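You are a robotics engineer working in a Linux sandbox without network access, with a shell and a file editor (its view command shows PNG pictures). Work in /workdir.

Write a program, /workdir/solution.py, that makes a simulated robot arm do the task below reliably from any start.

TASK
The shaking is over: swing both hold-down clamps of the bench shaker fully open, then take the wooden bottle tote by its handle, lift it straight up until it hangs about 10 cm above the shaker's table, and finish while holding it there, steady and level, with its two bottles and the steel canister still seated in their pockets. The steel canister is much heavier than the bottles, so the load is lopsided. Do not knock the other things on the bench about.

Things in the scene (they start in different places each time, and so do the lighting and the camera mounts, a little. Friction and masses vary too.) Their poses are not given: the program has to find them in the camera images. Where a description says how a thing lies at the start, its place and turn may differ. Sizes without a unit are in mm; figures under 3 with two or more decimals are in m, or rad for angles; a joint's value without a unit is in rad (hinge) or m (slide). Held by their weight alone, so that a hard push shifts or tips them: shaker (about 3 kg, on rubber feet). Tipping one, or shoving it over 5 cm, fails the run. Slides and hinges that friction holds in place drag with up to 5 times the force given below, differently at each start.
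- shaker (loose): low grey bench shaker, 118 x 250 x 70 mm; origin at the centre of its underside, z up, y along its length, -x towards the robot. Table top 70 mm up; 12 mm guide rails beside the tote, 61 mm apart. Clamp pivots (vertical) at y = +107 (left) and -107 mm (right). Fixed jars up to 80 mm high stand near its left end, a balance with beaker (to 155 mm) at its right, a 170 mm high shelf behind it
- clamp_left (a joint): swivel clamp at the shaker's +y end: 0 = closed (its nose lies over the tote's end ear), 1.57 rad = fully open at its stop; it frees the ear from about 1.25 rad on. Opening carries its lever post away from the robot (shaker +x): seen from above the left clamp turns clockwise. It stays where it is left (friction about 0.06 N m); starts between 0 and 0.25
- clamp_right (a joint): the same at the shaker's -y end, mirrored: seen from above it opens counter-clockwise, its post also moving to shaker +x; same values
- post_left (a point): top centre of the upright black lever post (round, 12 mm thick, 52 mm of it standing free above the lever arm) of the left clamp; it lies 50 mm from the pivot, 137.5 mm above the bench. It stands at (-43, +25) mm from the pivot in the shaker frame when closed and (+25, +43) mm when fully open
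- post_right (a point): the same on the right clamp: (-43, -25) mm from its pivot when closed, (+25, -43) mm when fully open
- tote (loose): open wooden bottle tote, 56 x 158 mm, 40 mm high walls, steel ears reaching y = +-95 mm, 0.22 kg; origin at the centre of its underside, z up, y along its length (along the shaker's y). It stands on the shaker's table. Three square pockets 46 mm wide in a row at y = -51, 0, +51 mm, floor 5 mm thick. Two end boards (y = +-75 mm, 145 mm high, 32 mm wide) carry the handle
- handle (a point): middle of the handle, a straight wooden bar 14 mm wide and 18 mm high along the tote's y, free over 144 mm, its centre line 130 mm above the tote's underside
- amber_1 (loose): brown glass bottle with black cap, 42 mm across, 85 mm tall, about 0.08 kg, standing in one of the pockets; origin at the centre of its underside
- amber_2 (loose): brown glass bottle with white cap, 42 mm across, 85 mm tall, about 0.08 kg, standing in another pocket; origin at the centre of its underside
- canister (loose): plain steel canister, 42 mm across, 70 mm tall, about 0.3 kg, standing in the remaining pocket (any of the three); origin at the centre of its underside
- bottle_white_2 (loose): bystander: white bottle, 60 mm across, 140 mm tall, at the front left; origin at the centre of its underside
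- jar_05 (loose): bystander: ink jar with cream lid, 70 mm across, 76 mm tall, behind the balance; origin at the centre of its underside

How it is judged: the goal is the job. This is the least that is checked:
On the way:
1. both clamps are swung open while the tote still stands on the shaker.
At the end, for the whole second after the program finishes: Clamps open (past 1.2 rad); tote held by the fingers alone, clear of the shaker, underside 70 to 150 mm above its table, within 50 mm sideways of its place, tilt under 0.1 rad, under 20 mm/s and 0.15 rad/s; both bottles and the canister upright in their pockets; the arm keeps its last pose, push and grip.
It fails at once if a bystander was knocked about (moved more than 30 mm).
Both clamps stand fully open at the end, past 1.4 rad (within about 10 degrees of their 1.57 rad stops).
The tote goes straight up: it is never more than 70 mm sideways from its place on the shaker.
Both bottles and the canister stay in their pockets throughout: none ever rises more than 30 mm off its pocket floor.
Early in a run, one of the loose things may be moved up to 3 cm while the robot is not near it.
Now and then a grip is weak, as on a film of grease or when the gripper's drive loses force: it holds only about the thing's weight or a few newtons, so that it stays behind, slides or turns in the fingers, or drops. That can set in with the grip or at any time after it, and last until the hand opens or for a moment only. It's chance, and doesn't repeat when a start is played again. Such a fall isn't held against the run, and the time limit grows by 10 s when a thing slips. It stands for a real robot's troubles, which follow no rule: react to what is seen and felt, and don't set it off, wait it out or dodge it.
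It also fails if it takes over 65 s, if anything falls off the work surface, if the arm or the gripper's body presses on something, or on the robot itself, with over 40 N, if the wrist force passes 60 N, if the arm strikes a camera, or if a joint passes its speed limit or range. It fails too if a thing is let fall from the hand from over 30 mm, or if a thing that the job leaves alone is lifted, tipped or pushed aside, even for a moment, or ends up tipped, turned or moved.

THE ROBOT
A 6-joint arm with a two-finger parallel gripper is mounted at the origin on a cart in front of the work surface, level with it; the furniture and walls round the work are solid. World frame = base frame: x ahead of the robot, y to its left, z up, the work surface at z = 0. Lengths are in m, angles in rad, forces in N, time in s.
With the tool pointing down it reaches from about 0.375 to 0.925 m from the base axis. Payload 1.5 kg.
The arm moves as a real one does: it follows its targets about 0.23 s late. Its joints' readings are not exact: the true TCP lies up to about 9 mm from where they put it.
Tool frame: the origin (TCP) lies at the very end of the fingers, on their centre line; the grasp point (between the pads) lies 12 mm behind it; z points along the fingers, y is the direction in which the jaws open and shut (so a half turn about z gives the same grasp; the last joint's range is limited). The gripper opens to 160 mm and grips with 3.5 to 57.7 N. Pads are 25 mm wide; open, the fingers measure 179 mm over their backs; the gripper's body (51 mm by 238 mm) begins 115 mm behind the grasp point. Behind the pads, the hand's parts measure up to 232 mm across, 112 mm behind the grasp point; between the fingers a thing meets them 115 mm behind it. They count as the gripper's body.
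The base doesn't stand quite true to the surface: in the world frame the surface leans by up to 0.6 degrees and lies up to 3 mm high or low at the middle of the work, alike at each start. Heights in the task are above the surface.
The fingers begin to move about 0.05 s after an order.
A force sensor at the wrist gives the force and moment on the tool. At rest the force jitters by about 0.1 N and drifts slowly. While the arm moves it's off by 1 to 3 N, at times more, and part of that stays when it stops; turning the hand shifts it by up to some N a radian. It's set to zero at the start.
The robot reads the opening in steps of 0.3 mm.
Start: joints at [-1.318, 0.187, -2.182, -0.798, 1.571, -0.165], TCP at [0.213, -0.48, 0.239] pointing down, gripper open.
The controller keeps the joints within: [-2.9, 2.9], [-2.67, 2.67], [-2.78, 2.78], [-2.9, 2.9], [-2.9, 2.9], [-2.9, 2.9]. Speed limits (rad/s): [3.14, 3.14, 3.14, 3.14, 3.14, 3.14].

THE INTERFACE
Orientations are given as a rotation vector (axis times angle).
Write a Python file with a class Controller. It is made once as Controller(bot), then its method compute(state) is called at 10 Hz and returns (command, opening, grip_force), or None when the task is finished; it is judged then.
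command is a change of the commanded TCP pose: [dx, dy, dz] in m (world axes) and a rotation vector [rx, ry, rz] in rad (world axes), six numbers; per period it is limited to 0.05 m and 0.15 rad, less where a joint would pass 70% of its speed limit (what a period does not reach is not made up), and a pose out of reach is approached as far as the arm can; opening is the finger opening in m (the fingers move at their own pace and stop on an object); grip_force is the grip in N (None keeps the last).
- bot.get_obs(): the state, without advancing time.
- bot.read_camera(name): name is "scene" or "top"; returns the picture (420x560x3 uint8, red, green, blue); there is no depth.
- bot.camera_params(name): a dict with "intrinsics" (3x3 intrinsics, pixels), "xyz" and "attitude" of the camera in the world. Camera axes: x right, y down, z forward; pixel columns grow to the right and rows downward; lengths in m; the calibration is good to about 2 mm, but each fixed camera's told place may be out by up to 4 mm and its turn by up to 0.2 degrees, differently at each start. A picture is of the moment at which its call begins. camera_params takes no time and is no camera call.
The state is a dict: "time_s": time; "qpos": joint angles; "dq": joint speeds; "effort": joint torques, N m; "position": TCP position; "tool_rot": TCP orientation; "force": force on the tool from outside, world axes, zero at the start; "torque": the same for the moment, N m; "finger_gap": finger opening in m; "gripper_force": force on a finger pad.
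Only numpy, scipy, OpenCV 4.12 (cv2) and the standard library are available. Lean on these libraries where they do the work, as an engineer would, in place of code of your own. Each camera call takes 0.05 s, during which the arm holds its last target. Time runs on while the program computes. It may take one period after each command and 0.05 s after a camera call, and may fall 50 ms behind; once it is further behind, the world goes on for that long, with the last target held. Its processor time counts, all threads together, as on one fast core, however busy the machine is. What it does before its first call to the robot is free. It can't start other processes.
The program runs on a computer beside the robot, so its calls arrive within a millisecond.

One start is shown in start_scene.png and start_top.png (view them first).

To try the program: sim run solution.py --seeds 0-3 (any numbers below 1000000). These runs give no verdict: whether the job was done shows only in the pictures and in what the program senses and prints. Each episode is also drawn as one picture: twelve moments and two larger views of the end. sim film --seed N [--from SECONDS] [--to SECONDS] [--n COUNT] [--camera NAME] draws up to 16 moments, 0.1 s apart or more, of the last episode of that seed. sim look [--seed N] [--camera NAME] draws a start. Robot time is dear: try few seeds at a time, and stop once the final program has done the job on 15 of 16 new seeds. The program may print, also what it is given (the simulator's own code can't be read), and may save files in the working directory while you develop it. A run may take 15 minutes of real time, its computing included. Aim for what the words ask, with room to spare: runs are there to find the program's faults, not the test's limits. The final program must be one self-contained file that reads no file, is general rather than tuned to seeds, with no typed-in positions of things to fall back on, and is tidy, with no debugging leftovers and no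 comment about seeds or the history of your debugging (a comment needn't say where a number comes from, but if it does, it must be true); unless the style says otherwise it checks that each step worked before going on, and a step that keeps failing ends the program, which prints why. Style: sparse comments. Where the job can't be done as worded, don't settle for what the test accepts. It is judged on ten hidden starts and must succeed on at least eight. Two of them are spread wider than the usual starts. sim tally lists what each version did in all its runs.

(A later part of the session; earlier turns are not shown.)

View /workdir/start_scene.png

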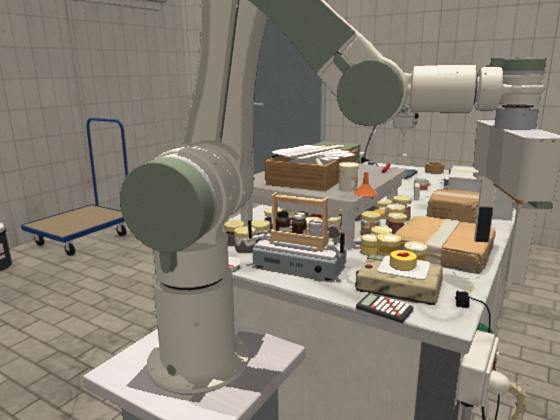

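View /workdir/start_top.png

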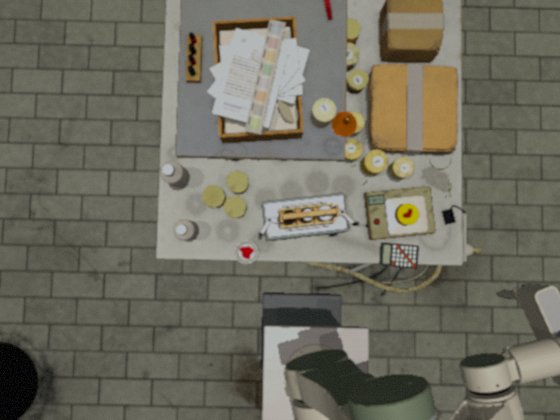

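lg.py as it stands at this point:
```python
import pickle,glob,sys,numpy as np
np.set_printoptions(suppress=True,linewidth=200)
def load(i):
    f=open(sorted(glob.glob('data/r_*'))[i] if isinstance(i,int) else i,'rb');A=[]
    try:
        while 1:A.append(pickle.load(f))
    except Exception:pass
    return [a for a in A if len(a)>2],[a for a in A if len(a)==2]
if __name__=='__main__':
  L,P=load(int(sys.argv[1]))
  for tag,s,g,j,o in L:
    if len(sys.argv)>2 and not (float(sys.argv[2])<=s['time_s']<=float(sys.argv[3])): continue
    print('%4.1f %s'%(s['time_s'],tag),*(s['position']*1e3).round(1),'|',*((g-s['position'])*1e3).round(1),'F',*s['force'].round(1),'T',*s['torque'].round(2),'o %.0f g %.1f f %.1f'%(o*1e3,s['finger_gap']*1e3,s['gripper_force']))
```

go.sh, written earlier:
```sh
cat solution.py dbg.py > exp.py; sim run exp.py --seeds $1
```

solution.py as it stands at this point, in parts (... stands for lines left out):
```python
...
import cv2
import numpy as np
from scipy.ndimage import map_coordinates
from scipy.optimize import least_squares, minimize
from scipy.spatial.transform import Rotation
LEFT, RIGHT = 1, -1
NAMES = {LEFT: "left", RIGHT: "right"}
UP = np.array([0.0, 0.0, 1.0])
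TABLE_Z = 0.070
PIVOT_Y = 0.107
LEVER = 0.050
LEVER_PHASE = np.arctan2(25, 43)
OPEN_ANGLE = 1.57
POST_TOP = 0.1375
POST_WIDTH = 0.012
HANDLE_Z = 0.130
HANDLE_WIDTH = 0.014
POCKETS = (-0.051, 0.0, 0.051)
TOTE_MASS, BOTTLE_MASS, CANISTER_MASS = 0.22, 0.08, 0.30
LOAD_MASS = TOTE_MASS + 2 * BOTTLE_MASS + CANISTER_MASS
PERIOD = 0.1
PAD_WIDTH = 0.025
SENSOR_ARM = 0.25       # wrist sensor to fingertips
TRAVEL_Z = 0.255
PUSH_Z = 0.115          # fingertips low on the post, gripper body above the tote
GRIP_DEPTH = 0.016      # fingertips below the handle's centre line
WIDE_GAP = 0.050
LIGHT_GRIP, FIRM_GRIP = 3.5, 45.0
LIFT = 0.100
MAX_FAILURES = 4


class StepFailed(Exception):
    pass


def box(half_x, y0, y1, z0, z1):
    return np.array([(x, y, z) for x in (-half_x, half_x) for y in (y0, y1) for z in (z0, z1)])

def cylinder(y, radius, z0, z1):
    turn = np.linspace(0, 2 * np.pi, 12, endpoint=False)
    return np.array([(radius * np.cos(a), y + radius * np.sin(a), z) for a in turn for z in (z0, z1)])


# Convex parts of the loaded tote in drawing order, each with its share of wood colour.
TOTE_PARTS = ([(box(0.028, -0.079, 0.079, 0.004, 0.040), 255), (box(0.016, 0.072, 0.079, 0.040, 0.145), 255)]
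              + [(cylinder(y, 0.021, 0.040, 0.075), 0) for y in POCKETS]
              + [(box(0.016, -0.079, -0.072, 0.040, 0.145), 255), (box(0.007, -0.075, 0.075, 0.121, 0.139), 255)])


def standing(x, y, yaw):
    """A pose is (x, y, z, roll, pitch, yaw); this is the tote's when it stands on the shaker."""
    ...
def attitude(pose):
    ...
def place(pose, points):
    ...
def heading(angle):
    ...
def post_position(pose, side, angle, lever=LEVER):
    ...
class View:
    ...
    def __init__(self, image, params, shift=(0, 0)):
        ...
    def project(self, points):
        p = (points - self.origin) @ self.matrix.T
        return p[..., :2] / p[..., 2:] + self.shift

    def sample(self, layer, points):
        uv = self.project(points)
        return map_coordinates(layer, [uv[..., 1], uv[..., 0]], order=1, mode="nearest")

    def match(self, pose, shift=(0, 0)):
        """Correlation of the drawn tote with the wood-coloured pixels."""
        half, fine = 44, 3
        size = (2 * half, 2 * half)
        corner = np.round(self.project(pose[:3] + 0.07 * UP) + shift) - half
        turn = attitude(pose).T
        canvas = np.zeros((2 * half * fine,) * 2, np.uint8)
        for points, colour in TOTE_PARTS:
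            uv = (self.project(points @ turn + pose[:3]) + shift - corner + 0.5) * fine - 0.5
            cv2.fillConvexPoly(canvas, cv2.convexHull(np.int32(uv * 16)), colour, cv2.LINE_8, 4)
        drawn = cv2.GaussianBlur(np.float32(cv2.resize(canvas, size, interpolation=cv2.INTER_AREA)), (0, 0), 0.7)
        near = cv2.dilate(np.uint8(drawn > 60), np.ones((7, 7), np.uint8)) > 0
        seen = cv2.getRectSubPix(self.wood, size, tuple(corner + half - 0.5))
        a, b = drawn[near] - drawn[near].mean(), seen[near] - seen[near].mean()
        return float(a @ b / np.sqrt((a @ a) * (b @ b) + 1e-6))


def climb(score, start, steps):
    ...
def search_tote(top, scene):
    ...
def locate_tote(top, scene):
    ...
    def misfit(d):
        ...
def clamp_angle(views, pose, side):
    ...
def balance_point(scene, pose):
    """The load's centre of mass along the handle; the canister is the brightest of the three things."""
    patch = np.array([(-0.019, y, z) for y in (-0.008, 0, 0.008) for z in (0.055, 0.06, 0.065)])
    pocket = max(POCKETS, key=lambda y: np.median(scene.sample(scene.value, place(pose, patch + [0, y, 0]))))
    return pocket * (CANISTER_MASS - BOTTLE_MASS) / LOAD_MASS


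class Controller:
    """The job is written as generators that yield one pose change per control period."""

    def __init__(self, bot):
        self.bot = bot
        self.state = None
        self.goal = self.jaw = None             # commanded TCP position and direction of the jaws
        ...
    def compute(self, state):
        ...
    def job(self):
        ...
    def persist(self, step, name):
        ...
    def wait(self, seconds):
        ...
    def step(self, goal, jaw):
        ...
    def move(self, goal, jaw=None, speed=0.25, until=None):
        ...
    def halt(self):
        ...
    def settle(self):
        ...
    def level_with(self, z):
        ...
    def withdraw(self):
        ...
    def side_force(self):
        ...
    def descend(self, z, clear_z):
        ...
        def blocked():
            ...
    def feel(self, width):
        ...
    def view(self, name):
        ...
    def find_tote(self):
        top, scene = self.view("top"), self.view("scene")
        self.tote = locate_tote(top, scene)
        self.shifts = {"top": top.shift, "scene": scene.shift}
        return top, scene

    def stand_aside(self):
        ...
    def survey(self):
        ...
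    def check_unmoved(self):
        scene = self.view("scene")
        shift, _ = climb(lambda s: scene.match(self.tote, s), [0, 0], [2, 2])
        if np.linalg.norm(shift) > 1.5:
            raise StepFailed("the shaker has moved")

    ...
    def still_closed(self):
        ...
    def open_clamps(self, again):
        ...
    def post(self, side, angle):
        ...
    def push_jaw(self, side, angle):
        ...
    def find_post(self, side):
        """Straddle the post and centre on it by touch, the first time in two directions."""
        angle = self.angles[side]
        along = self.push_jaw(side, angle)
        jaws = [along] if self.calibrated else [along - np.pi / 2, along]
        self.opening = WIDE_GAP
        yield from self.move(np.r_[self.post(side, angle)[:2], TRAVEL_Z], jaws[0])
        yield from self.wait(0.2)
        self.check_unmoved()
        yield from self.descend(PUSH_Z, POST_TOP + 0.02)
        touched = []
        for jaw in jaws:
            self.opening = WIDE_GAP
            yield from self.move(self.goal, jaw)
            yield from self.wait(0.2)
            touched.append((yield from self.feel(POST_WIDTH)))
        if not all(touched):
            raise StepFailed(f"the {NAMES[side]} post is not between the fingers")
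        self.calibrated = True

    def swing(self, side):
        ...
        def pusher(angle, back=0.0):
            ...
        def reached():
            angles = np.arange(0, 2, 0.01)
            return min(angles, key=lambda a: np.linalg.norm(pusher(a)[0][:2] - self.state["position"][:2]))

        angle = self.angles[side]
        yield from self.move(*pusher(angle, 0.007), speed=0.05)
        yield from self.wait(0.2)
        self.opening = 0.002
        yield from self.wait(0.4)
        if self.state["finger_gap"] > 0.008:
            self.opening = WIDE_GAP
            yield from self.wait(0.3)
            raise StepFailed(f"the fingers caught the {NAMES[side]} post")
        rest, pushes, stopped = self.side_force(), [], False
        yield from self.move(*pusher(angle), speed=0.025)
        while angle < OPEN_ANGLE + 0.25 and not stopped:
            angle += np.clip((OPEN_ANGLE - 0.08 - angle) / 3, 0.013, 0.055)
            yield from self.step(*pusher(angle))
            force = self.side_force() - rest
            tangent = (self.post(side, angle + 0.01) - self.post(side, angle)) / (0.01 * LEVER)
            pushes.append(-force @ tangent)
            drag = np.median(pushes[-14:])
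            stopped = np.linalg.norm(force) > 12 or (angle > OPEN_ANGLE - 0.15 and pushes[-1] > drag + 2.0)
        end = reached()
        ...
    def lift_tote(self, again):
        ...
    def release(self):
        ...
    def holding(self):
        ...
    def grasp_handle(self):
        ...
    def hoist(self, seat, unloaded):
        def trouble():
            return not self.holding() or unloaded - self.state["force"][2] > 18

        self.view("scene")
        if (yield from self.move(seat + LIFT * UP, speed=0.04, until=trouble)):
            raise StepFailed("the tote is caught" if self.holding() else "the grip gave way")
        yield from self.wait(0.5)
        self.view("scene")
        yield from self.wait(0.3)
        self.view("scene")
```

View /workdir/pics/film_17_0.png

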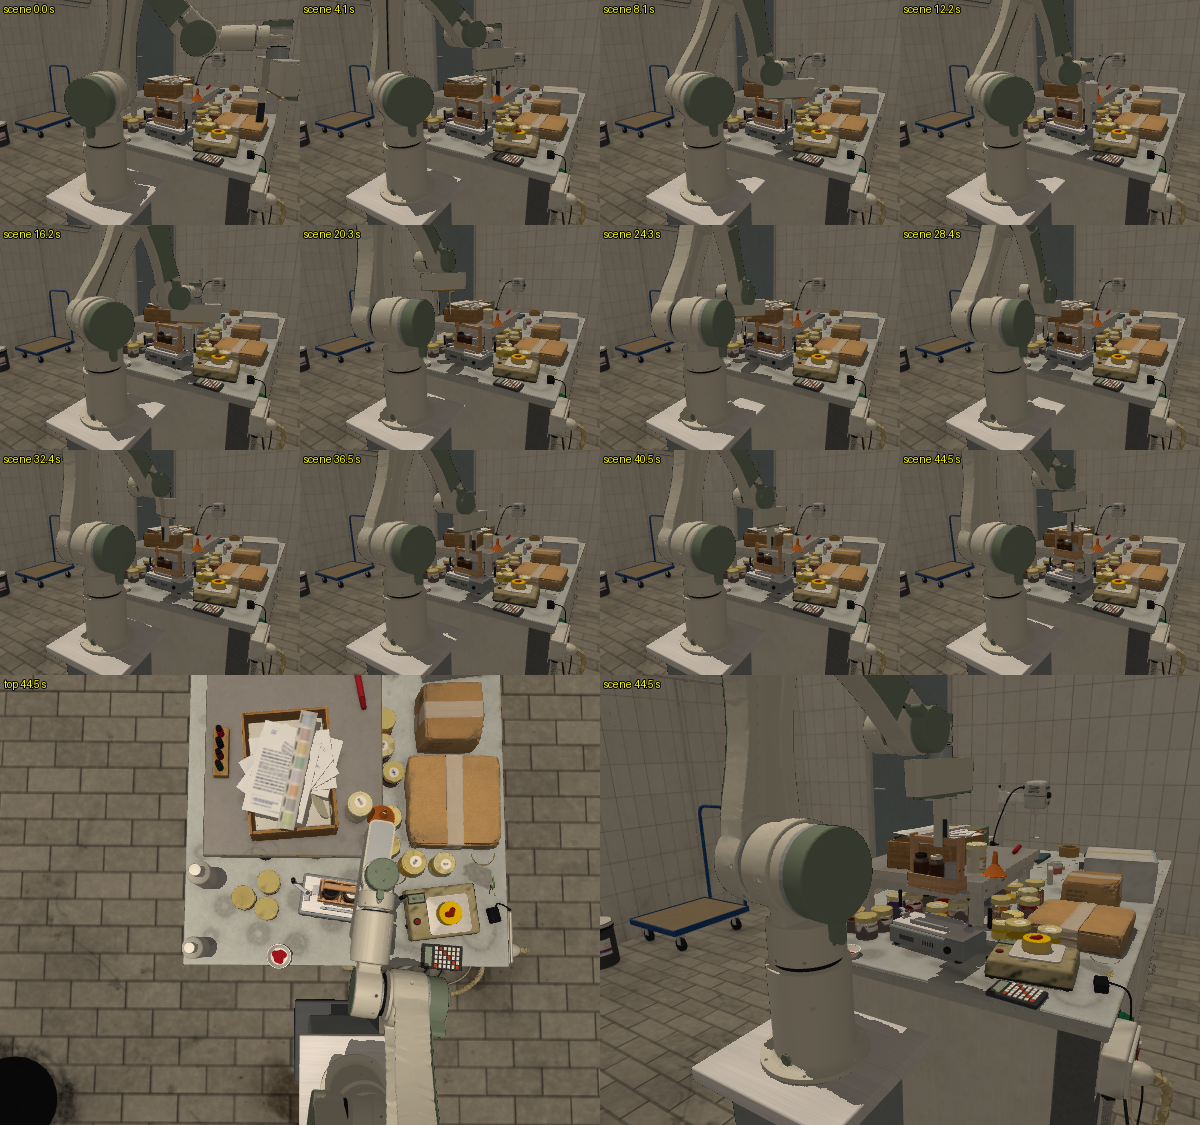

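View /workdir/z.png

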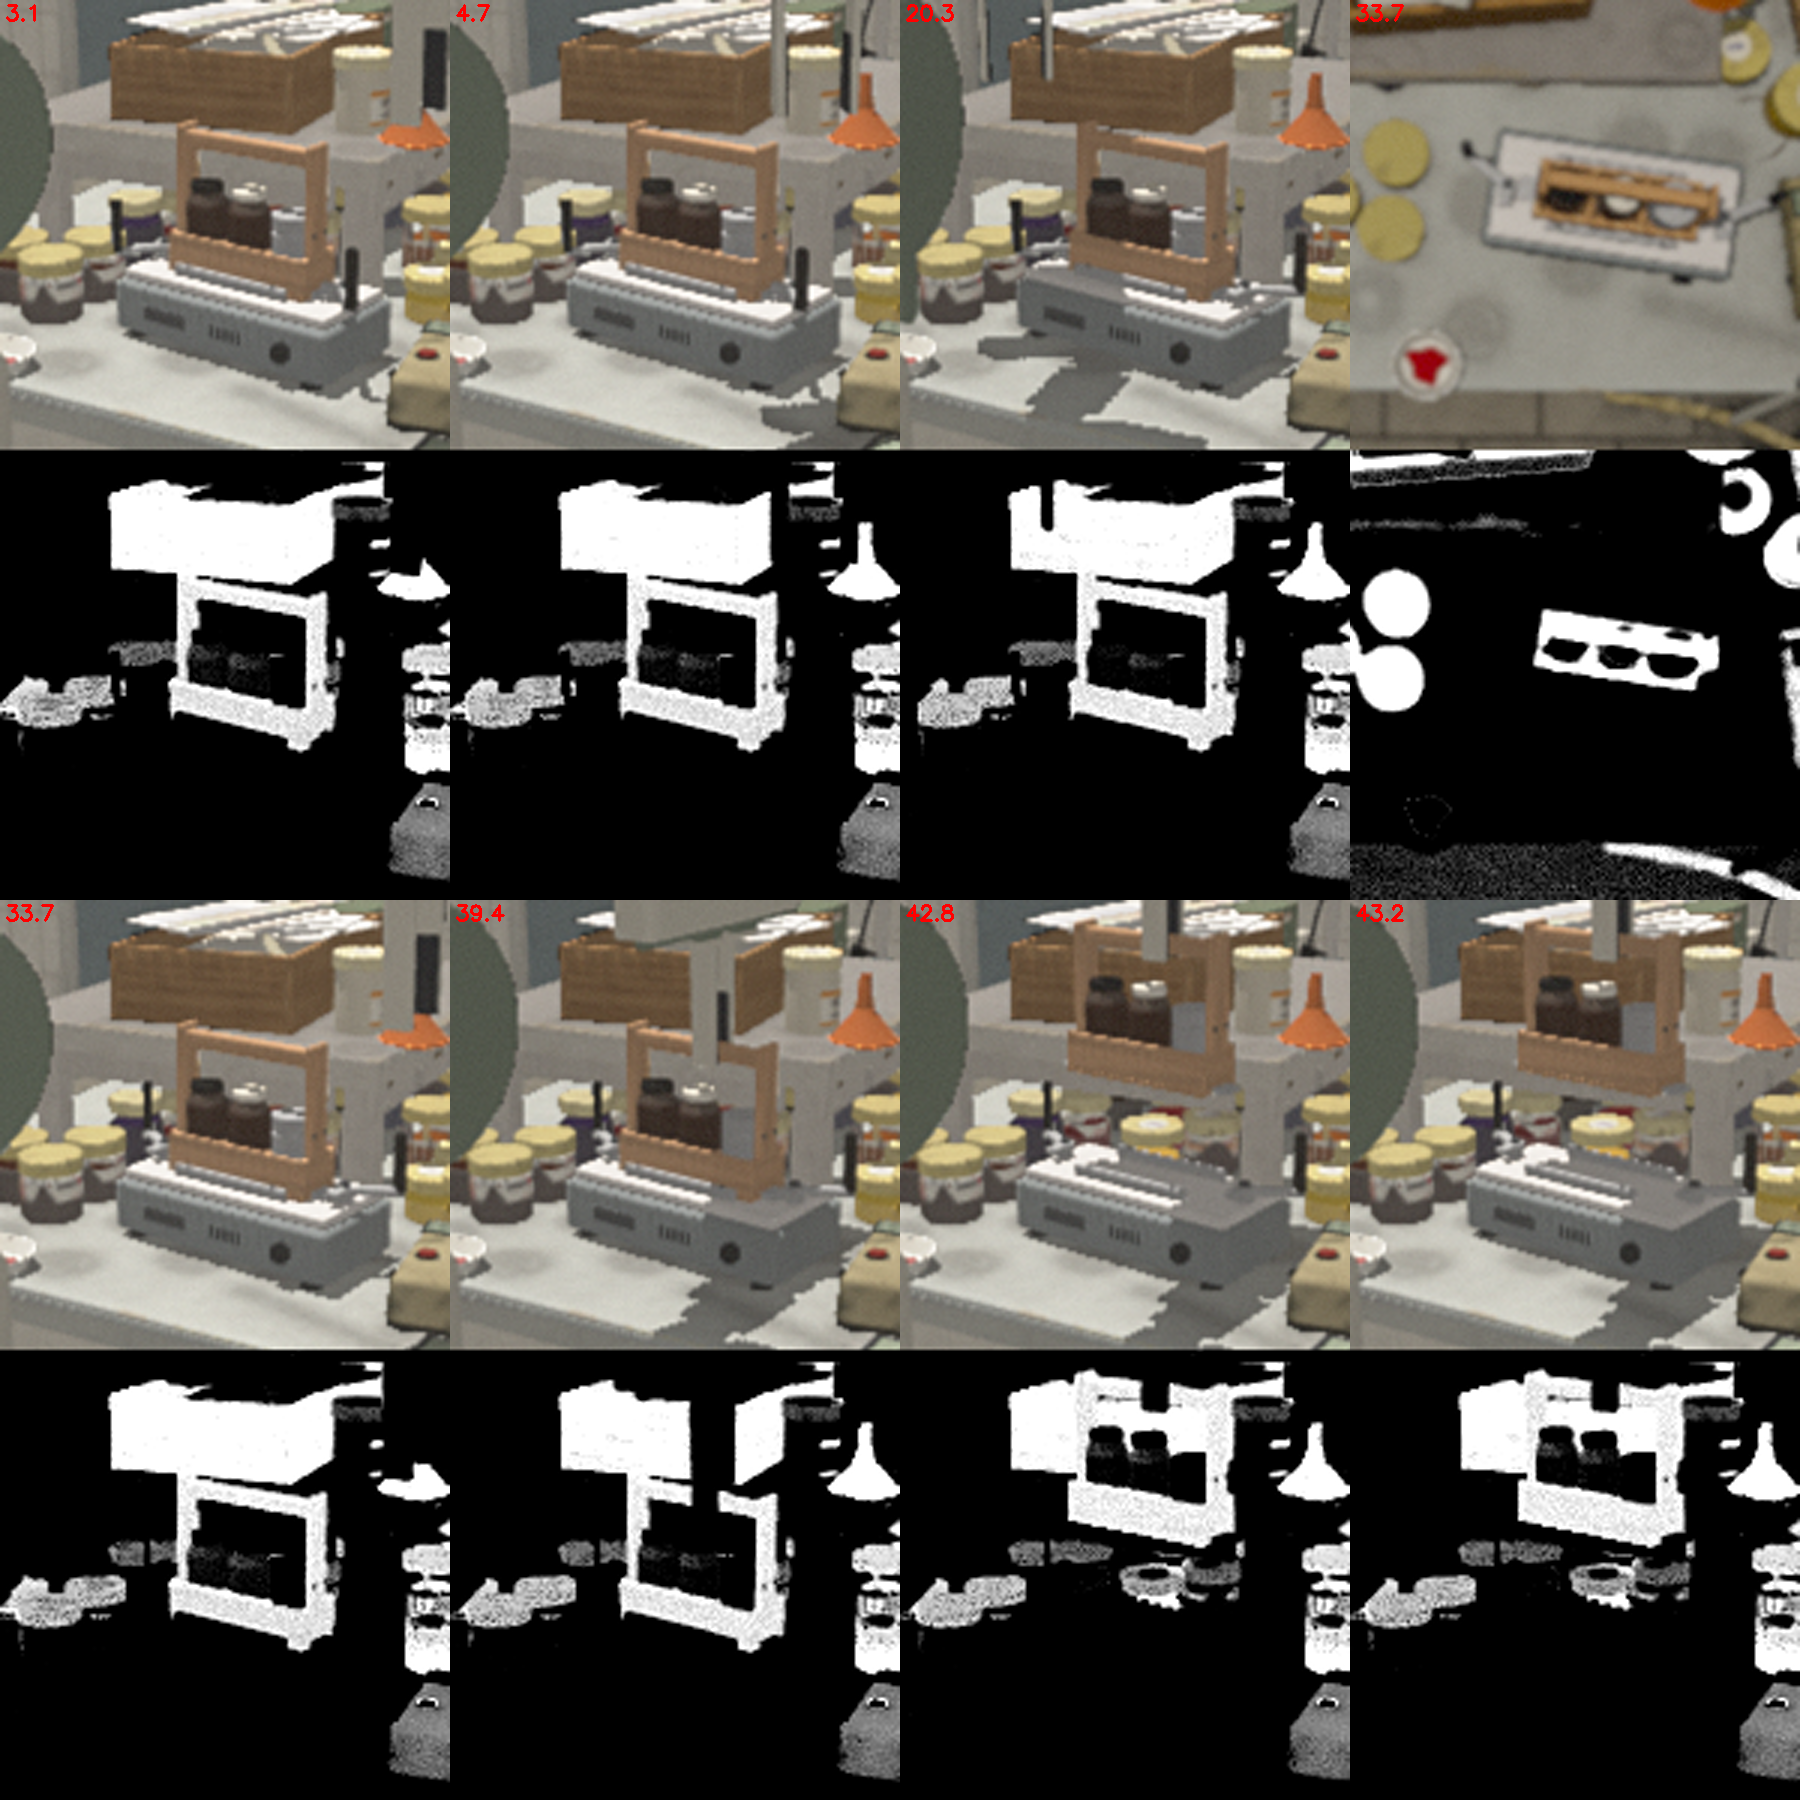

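```bash
cd /workdir; python3 - <<'E'
s=open('solution.py').read()
def rep(a,b):
    global s
    assert s.count(a)==1,a
    s=s.replace(a,b)
rep("box(0.028, -0.079, 0.079, 0.004, 0.040)","box(0.028, -0.079, 0.079, 0.0, 0.040)")
rep("""0.121, 0.139), 255)])
""","""0.121, 0.139), 255)])
NEAR_RAIL = (box(0.002, -0.060, 0.060, -0.002, 0.012) - [0.0325, 0, 0], 0)
""")
a=s.index("    def match(");b=s.index("def climb")
s=s[:a]+'''    def draw(self, parts, pose, corner):
        fine = 3
        turn = attitude(pose).T
        canvas = np.zeros((WINDOW * fine,) * 2, np.uint8)
        for points, colour in parts:
            uv = (self.project(points @ turn + pose[:3]) - corner + 0.5) * fine - 0.5
            cv2.fillConvexPoly(canvas, cv2.convexHull(np.int32(uv * 16)), colour, cv2.LINE_8, 4)
        small = cv2.resize(canvas, (WINDOW, WINDOW), interpolation=cv2.INTER_AREA)
        return cv2.GaussianBlur(np.float32(small), (0, 0), 0.7)

    def match(self, pose, shift=(0, 0), hanging=False):
        """Correlation of the drawn tote with the wood-coloured pixels.

        Of a hanging tote only the box counts, as other wooden things show behind its handle.
        """
        corner = np.round(self.project(pose[:3] + 0.07 * UP) + shift) - WINDOW / 2
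        drawn = self.draw(TOTE_PARTS if hanging else TOTE_PARTS + [NEAR_RAIL], pose, corner - shift)
        region = self.draw(TOTE_PARTS[:1], pose, corner - shift) if hanging else drawn
        near = cv2.dilate(np.uint8(region > 60), np.ones((7, 7), np.uint8)) > 0
        seen = cv2.getRectSubPix(self.wood, (WINDOW, WINDOW), tuple(corner + (WINDOW - 1) / 2))
        a, b = drawn[near] - drawn[near].mean(), seen[near] - seen[near].mean()
        return float(a @ b / np.sqrt((a @ a) * (b @ b) + 1e-6))


'''+s[b:]
rep("MAX_FAILURES = 4\n","MAX_FAILURES = 4\nWINDOW = 88             # pixels round the tote in which it is fitted\n")
rep('''class Controller:''','''def hang_error(scene, pose):
    """How far the hanging tote is from the expected pose: (sideways, up, roll), and the fit's quality."""
    def score(d):
        return scene.match(np.r_[place(pose, [0, d[0], d[1]]), pose[3] + d[2], pose[4:]], hanging=True)

    return climb(score, [0, 0, 0], [0.006, 0.006, 0.08])


class Controller:''')
rep('''        jaws = [along] if self.calibrated else [along - np.pi / 2, along]
''','''        # Near the open position the shelf leaves no room to turn the hand across.
        jaws = [along] if self.calibrated or angle > 0.4 else [along - np.pi / 2, along]
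''')
rep('''POST_TOP + 0.02)
''','''POST_TOP + 0.02)
        self.check_unmoved()
''')
rep('''        if not all(touched):
            raise StepFailed(f"the {NAMES[side]} post is not between the fingers")
        self.calibrated = True
''','''        self.calibrated = all(touched)
        if not self.calibrated:
            raise StepFailed(f"the {NAMES[side]} post is not between the fingers")
''')
rep('''            pushes.append(-force @ tangent)
            drag = np.median(pushes[-14:])
            stopped = np.linalg.norm(force) > 12 or (angle > OPEN_ANGLE - 0.15 and pushes[-1] > drag + 2.0)
''','''            push = -force @ tangent
            if push > 0.6:
                pushes.append(push)
            rising = len(pushes) > 5 and push > np.median(pushes[-14:]) + 2.0
            stopped = np.linalg.norm(force) > 12 or (rising and angle > OPEN_ANGLE - 0.1)
''')
a=s.index('        self.view("scene")\n        if (yield')
s=s[:a]+'''        if (yield from self.move(seat + LIFT * UP, speed=0.045, until=trouble)):
            raise StepFailed("the tote is caught" if self.holding() else "the grip gave way")
        yield from self.wait(0.3)
        expected = self.tote + np.r_[self.state["position"] - start, 0, 0, 0]
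        (_, sag, roll), fit = hang_error(self.view("scene"), expected)
        if fit < 0.5 or abs(sag) > 0.007 or abs(roll) > 0.06:
            raise StepFailed(f"the tote has slid {-sag * 1000:.0f} mm and turned {roll:.2f} rad in the fingers")
        yield from self.wait(0.2)
        if not self.holding() or unloaded - self.state["force"][2] < LOAD_MASS * 9.81 / 2:
            raise StepFailed("the tote's weight is not in the hand")
'''
rep('''        if (yield from self.move(seat + LIFT''','''        start = self.state["position"].copy()
        if (yield from self.move(seat + LIFT''')
open('solution.py','w').write(s)
E
cat >> dbg.py <<'E'
    def swing(s,side):
        s.pk=0
        yield from super().swing(side)
        L=s.post(side,OPEN_ANGLE)
_he=hang_error
def hang_error(sc,p):
    r=_he(sc,p); print('hang',r[0].round(4),round(r[1],2)); return r
E
cat > t3.py <<'E'
import glob,pickle
from solution import *
from lg import load
for f in sorted(glob.glob('data/g_*')):
    d=pickle.load(open(f,'rb'));top,sc=View(*d['top']),View(*d['scene'])
    p=locate_tote(top,sc);print(p[[0,1,5]].round(4),round(top.match(p),2),round(sc.match(p),2),top.shift.round(1),sc.shift.round(1),[round(clamp_angle((top,sc),p,s),2) for s in (1,-1)])
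L,P=load(-1)
top,sc=[View(d['im'],d['pa']) for t,d in P[-5:-3]]
p=locate_tote(top,sc)
for t,d in P[-2:]: print(hang_error(View(d['im'],d['pa'],sc.shift),p+[0,0,.1,0,0,0]))
E
python3 t3.py; sh go.sh 1-4
```

```text
[0.5009 0.0281 0.1384] 0.92 0.89 [-0.9  0.8] [ 1.2 -0.9] [0.15, 0.23]
[ 0.5385  0.0332 -0.1501] 0.91 0.78 [-0.1  0.2] [ 0.2 -0.7] [0.03, 0.17]
[ 0.5269  0.053  -0.1216] 0.92 0.83 [ 0.7 -0.3] [-0.7 -0.3] [0.12, 0.18]
[0.4987 0.0548 0.018 ] 0.88 0.88 [ 0.8 -0.3] [-0.8 -1. ] [0.23, 0.07]
[ 0.5124  0.0292 -0.0705] 0.84 0.86 [0.2 0.1] [-0.1 -1.1] [0.06, 0.21]
[ 0.547   0.0445 -0.1256] 0.87 0.78 [0.1 0.1] [ 0.  -0.9] [0.17, 0.01]
[ 0.4813  0.0263 -0.0351] 0.84 0.87 [0.5 0.2] [-0.3 -1.9] [0.06, 0.03]
[ 0.5091  0.0395 -0.0837] 0.88 0.84 [ 0.1 -0.1] [-0.1  0. ] [0.01, 0.13]
[0.4537 0.03   0.0883] 0.81 0.87 [0.3 0.3] [ 0. -2.] [0.0, 0.07]
[0.514  0.0489 0.0889] 0.88 0.88 [ 0.6 -0.1] [-0.5 -1.2] [0.19, 0.24]
[ 0.5252  0.0387 -0.1111] 0.9 0.82 [0.1 0.4] [ 0.3 -1.9] [0.21, 0.07]
[ 0.5275  0.0397 -0.1466] 0.93 0.82 [-0.1 -0. ] [0.  0.2] [0.11, 0.11]
[ 0.4948  0.0639 -0.0944] 0.85 0.83 [-0.6  0.5] [ 0.7 -0.7] [0.24, 0.23]
[ 0.5464  0.0624 -0.0807] 0.88 0.79 [0.2 0.1] [ 0.  -1.3] [0.18, 0.24]
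(array([ 0.00016009,  0.00152844, -0.00329707]), np.float64(0.9136665463447571))
(array([ 0.00052905,  0.00171115, -0.00652754]), np.float64(0.9151982665061951))
seed 1: ran (44.38 s, 1.12 s of it while the program computed)
  peaks (forces smoothed over 0.04 s; joint_speed as a share of its limit): {'wrist_N': 15.69, 'joint_speed': 0.42}
  printed:
    /workdir/data/r_1799218478112794623.pkl
    3.2 survey [0.5008 0.0281 0.1383] {1: 0.15, -1: 0.24} 0.0
    8.8 feel True [-2.5  2. ]
    12.5 feel True [-1.  -1.3]
    24.7 feel True [ 0.1 -0.1]
    34.1 survey [0.5009 0.028  0.136 ] {1: 1.57, -1: 1.56} 0.0
    38.8 feel True [-0.6 -0.1]
    hang [-0.0005 -0.0003 -0.0174] 0.87
    Done: both clamps are open and the tote hangs level above the shaker.
seed 2: ran (43.7 s, 0.75 s of it while the program computed)
  peaks (forces smoothed over 0.04 s; joint_speed as a share of its limit): {'wrist_N': 8.4, 'joint_speed': 0.43}
  printed:
    /workdir/data/r_1799218480133627271.pkl
    3.1 survey [ 0.5268  0.053  -0.1249] {1: 0.12, -1: 0.19} -0.016
    8.8 feel True [-1.9  2.6]
    12.2 feel True [-4.9 -3.7]
    24.8 feel True [0. 0.]
    33.5 survey [ 0.527   0.0529 -0.1202] {1: 1.54, -1: 1.57} -0.016
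    38.1 feel True [-0.6  0.1]
    hang [ 0.0003  0.002  -0.0116] 0.89
    Done: both clamps are open and the tote hangs level above the shaker.
seed 3: ran (52.19 s, 1.04 s of it while the program computed)
  peaks (forces smoothed over 0.04 s; joint_speed as a share of its limit): {'wrist_N': 8.38, 'joint_speed': 0.44}
  printed:
    /workdir/data/r_1799218478445381264.pkl
    3.2 survey [0.4989 0.0551 0.0212] {1: 0.23, -1: 0.06} 0.0
    8.6 feel True [-3.3  3.3]
    12.4 feel True [-0.1 -0.1]
    24.9 feel True [-0.1  0.1]
    33.8 survey [0.4987 0.0547 0.0184] {1: 1.53, -1: 1.57} 0.0
    38.4 feel True [-2.2 -0. ]
    40.0 s, lifting the tote: the grip on the handle is not firm
    46.6 feel True [0. 0.]
    hang [ 0.0008 -0.0003 -0.0025] 0.9
    Done: both clamps are open and the tote hangs level above the shaker.
seed 4: ran (45.02 s, 0.57 s of it while the program computed)
  peaks (forces smoothed over 0.04 s; joint_speed as a share of its limit): {'wrist_N': 15.16, 'joint_speed': 0.44}
  printed:
    /workdir/data/r_1799218477573427261.pkl
    3.1 survey [ 0.547   0.0445 -0.1225] {1: 0.19, -1: 0.0} 0.016
    9.0 feel True [-0.1  0.1]
    12.8 feel True [-0.1 -0.1]
    26.0 feel True [ 0.1 -0.1]
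    34.8 survey [ 0.5473  0.0445 -0.1214] {1: 1.56, -1: 1.53} 0.016
    39.5 feel True [-0.6  0.1]
    hang [-0.0007  0.0012 -0.0286] 0.91
    Done: both clamps are open and the tote hangs level above the shaker.
seed 1 drawn, picture: /workdir/pics/film_21_1.png
seed 2 drawn, picture: /workdir/pics/film_21_2.png
seed 3 drawn, picture: /workdir/pics/film_21_3.png
seed 4 drawn, picture: /workdir/pics/film_21_4.png
4 run
```

```bash
cd /workdir; cat > pl.py <<'E'
import sys,numpy as np,cv2
from lg import load
# per run: side force (green), |Fz| (blue), gap (red), grip force (black)
ims=[]
for f in sys.argv[1:]:
    L,P=load(f if '/' in f else int(f))
    im=np.full((260,1900,3),255,np.uint8)
    t=np.array([l[1]['time_s'] for l in L])
    for y in range(-10,21,5): cv2.line(im,(0,170-8*y),(1900,170-8*y),(220,)*3); cv2.putText(im,str(y),(0,170-8*y),0,.4,(0,0,0))
    for x in range(0,70,5): cv2.putText(im,str(x),(x*28,255),0,.4,(0,0,0))
    for fn,c in ((lambda s:np.linalg.norm(s['torque'][:2])/.25,(0,160,0)),(lambda s:s['force'][2],(255,0,0)),(lambda s:s['finger_gap']*250,(0,0,255)),(lambda s:s['gripper_force']/3,(0,0,0))):
        cv2.polylines(im,[np.int32(np.c_[t*28,170-8*np.array([fn(l[1]) for l in L])])],False,c)
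    ims.append(im)
cv2.imwrite('z.png',np.vstack(ims))
E
python3 pl.py data/r_1799218478112794623.pkl data/r_1799218480133627271.pkl data/r_1799218478445381264.pkl data/r_1799218477573427261.pkl; python3 lg.py -4 7 13 | grep feel | cut -c1-140 | awk 'NR>10'; python3 lg.py -2 38.4 40.3 | cut -c1-140
```

View /workdir/z.png

```text
 8.2 find_post/feel/feel/wait 488.4 -81.0 115.1 | -0.4 -0.4 -0.1 F 0.6 3.9 -0.0 T 0.13 -0.01 0.0 o 26 g 30.4 f 0.0
 8.3 find_post/feel/feel/wait 488.4 -81.0 115.1 | -0.4 -0.3 -0.1 F 0.6 4.0 0.0 T 0.13 -0.01 0.01 o 23 g 27.4 f 0.0
 8.4 find_post/feel/feel/wait 488.4 -81.0 115.1 | -0.4 -0.4 -0.1 F 0.6 4.0 0.0 T 0.13 -0.0 -0.0 o 20 g 24.4 f 0.0
 8.5 find_post/feel/feel/wait 488.4 -81.0 115.1 | -0.4 -0.4 -0.1 F 0.5 4.0 0.0 T 0.13 -0.01 0.01 o 17 g 21.4 f 0.0
 8.6 find_post/feel/feel/wait 488.4 -81.0 115.1 | -0.4 -0.3 -0.1 F 0.6 3.9 -0.0 T 0.13 -0.01 -0.0 o 14 g 18.4 f 0.0
 8.7 find_post/feel/feel/wait 488.4 -81.0 115.1 | -0.4 -0.4 -0.1 F 0.6 4.0 -0.1 T 0.12 -0.02 0.01 o 11 g 15.2 f 0.0
 8.8 find_post/feel/feel/move 488.2 -80.6 114.9 | -0.2 -0.7 0.1 F -1.5 5.6 2.2 T 0.54 0.58 -0.0 o 38 g 12.2 f 1.4
 8.9 find_post/feel/feel/move 488.2 -81.0 115.0 | -0.3 -0.3 0.0 F 0.8 3.8 -0.0 T 0.1 -0.03 -0.01 o 38 g 16.3 f 0.0
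11.0 find_post/feel/feel/wait 488.3 -80.9 115.1 | -0.4 -0.4 -0.1 F 0.8 0.1 0.1 T 0.0 -0.0 0.01 o 50 g 50.1 f 0.0
11.1 find_post/feel/feel/wait 488.3 -80.9 115.1 | -0.4 -0.4 -0.1 F 0.5 -0.2 -0.0 T -0.0 -0.0 0.0 o 50 g 50.1 f 0.0
11.2 find_post/feel/feel/wait 488.3 -80.9 115.1 | -0.4 -0.4 -0.1 F 0.5 -0.4 -0.1 T 0.0 0.01 -0.01 o 50 g 50.1 f 0.0
11.3 find_post/feel/feel/wait 488.3 -80.9 115.1 | -0.4 -0.4 -0.1 F 0.4 -0.4 0.0 T -0.01 -0.0 0.01 o 47 g 50.1 f 0.0
11.4 find_post/feel/feel/wait 488.3 -80.9 115.1 | -0.4 -0.4 -0.1 F 0.5 -0.3 -0.0 T 0.01 0.01 0.01 o 44 g 48.2 f 0.0
11.5 find_post/feel/feel/wait 488.3 -80.9 115.1 | -0.4 -0.4 -0.1 F 0.6 -0.3 0.0 T 0.0 0.01 0.01 o 41 g 45.3 f 0.0
11.6 find_post/feel/feel/wait 488.3 -80.9 115.1 | -0.4 -0.4 -0.1 F 0.5 -0.3 0.0 T 0.0 -0.01 0.0 o 38 g 42.3 f 0.0
11.7 find_post/feel/feel/wait 488.3 -80.9 115.1 | -0.4 -0.4 -0.1 F 0.4 -0.2 -0.1 T 0.01 -0.01 -0.0 o 35 g 39.3 f 0.0
11.8 find_post/feel/feel/wait 488.3 -80.9 115.1 | -0.4 -0.4 -0.1 F 0.4 -0.3 0.1 T 0.0 0.01 0.01 o 32 g 36.3 f 0.0
11.9 find_post/feel/feel/wait 488.3 -80.9 115.1 | -0.4 -0.4 -0.1 F 0.5 -0.3 -0.0 T -0.0 0.0 0.01 o 29 g 33.3 f 0.0
12.0 find_post/feel/feel/wait 488.3 -80.9 115.1 | -0.4 -0.4 -0.1 F 0.5 -0.3 0.0 T -0.0 0.01 0.01 o 26 g 30.4 f 0.0
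12.1 find_post/feel/feel/wait 488.3 -80.9 115.1 | -0.4 -0.4 -0.1 F 0.4 -0.3 0.0 T -0.01 0.0 -0.01 o 23 g 27.4 f 0.0
12.2 find_post/feel/feel/wait 488.3 -80.9 115.1 | -0.4 -0.4 -0.1 F 0.5 -0.3 0.1 T 0.01 0.0 -0.0 o 20 g 24.4 f 0.0
12.3 find_post/feel/feel/wait 488.3 -80.9 115.1 | -0.4 -0.4 -0.1 F 0.5 -0.3 0.1 T 0.01 0.01 0.0 o 17 g 21.4 f 0.0
12.4 find_post/feel/feel/wait 488.3 -80.9 115.1 | -0.4 -0.4 -0.1 F 0.6 -0.4 0.1 T -0.0 -0.0 0.0 o 14 g 18.4 f 0.0
12.5 find_post/feel/feel/wait 488.3 -80.9 115.1 | -0.4 -0.4 -0.1 F 0.5 -0.3 0.1 T 0.0 0.01 0.0 o 11 g 15.2 f 0.0
12.6 find_post/feel/feel/move 487.6 -81.7 114.9 | 0.3 0.4 0.1 F -3.5 -0.8 2.7 T -0.2 0.88 -0.01 o 38 g 12.2 f 1.6
12.7 find_post/feel/feel/move 488.3 -80.9 115.1 | -0.5 -0.4 -0.1 F 1.2 0.6 0.0 T 0.08 -0.07 0.01 o 38 g 16.3 f 0.0
38.5 grasp_handle/wait 493.8 57.4 183.3 | -0.8 0.5 0.7 F 0.1 -0.3 -0.2 T 0.0 0.01 0.02 o 38 g 37.7 f 0.0
38.5 grasp_handle/wait 493.3 57.4 183.5 | -0.3 0.5 0.5 F 0.4 -0.7 0.2 T -0.0 0.02 0.01 o 38 g 37.9 f 0.0
38.6 grasp_handle/wait 493.2 57.4 183.8 | -0.2 0.5 0.2 F 0.4 -0.7 0.0 T 0.01 0.01 -0.0 o 38 g 37.9 f 0.0
38.8 grasp_handle/wait 493.1 57.5 184.0 | -0.1 0.5 0.0 F 0.4 -0.5 -0.2 T -0.0 -0.0 0.01 o 0 g 37.9 f 0.0
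38.9 grasp_handle/wait 493.1 57.5 184.0 | -0.0 0.5 0.0 F 0.5 -0.5 -0.2 T 0.01 0.01 -0.0 o 0 g 33.6 f 0.0
39.0 grasp_handle/wait 493.0 57.5 184.0 | -0.0 0.5 -0.0 F 0.4 -0.5 -0.1 T 0.01 -0.0 0.01 o 0 g 16.0 f 0.0
39.0 grasp_handle/wait 493.1 57.5 184.0 | -0.0 0.5 -0.0 F 1.0 -0.7 -0.5 T -0.01 -0.05 0.01 o 0 g 14.1 f 3.5
39.1 grasp_handle/wait 493.1 57.4 184.0 | -0.0 0.5 -0.0 F 0.7 -0.6 0.1 T -0.01 0.08 0.05 o 0 g 13.8 f 25.3
39.2 grasp_handle/wait 493.1 57.5 184.0 | -0.0 0.5 -0.0 F 1.0 -0.4 -0.4 T -0.01 -0.02 0.05 o 0 g 14.1 f 9.0
39.4 grasp_handle/wait 493.1 57.5 184.0 | -0.0 0.5 -0.0 F 1.1 -0.6 -0.5 T -0.02 -0.02 0.04 o 0 g 14.1 f 8.9
39.5 grasp_handle/release/wait 493.0 57.4 184.0 | -0.0 0.5 -0.0 F 1.1 -0.6 -0.3 T -0.0 -0.05 0.03 o 50 g 14.1 f 8.8
39.5 grasp_handle/release/wait 493.0 57.5 184.0 | 0.1 0.5 -0.0 F 0.4 -0.4 0.0 T -0.0 0.03 -0.0 o 50 g 18.4 f 0.0
39.6 grasp_handle/release/wait 493.0 57.4 184.1 | 0.0 0.5 -0.1 F 0.3 -0.3 0.2 T 0.01 0.03 0.01 o 50 g 36.0 f 0.0
39.8 grasp_handle/release/wait 493.0 57.3 184.1 | 0.0 0.6 -0.1 F 0.5 -0.6 0.1 T 0.01 0.01 0.01 o 50 g 48.2 f 0.0
39.9 grasp_handle/release/wait 493.0 57.3 184.1 | 0.0 0.7 -0.1 F 0.3 -0.5 0.1 T 0.0 0.02 0.01 o 50 g 49.9 f 0.0
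40.0 move 493.0 57.3 184.1 | 0.0 0.7 6.7 F 0.4 -0.5 0.1 T -0.0 0.01 0.0 o 50 g 49.9 f 0.0
40.0 move 493.0 57.3 184.1 | 0.1 0.7 24.4 F 0.4 -0.4 -0.1 T 0.0 -0.01 0.02 o 50 g 49.9 f 0.0
40.1 move 491.7 57.3 185.3 | 1.3 0.7 45.2 F 0.1 -1.0 -0.8 T 0.01 0.01 0.0 o 50 g 50.1 f 0.0
40.2 move 491.0 57.3 192.4 | 2.1 0.7 55.8 F -0.4 0.6 -1.2 T 0.02 0.02 0.01 o 50 g 50.1 f 0.0
```

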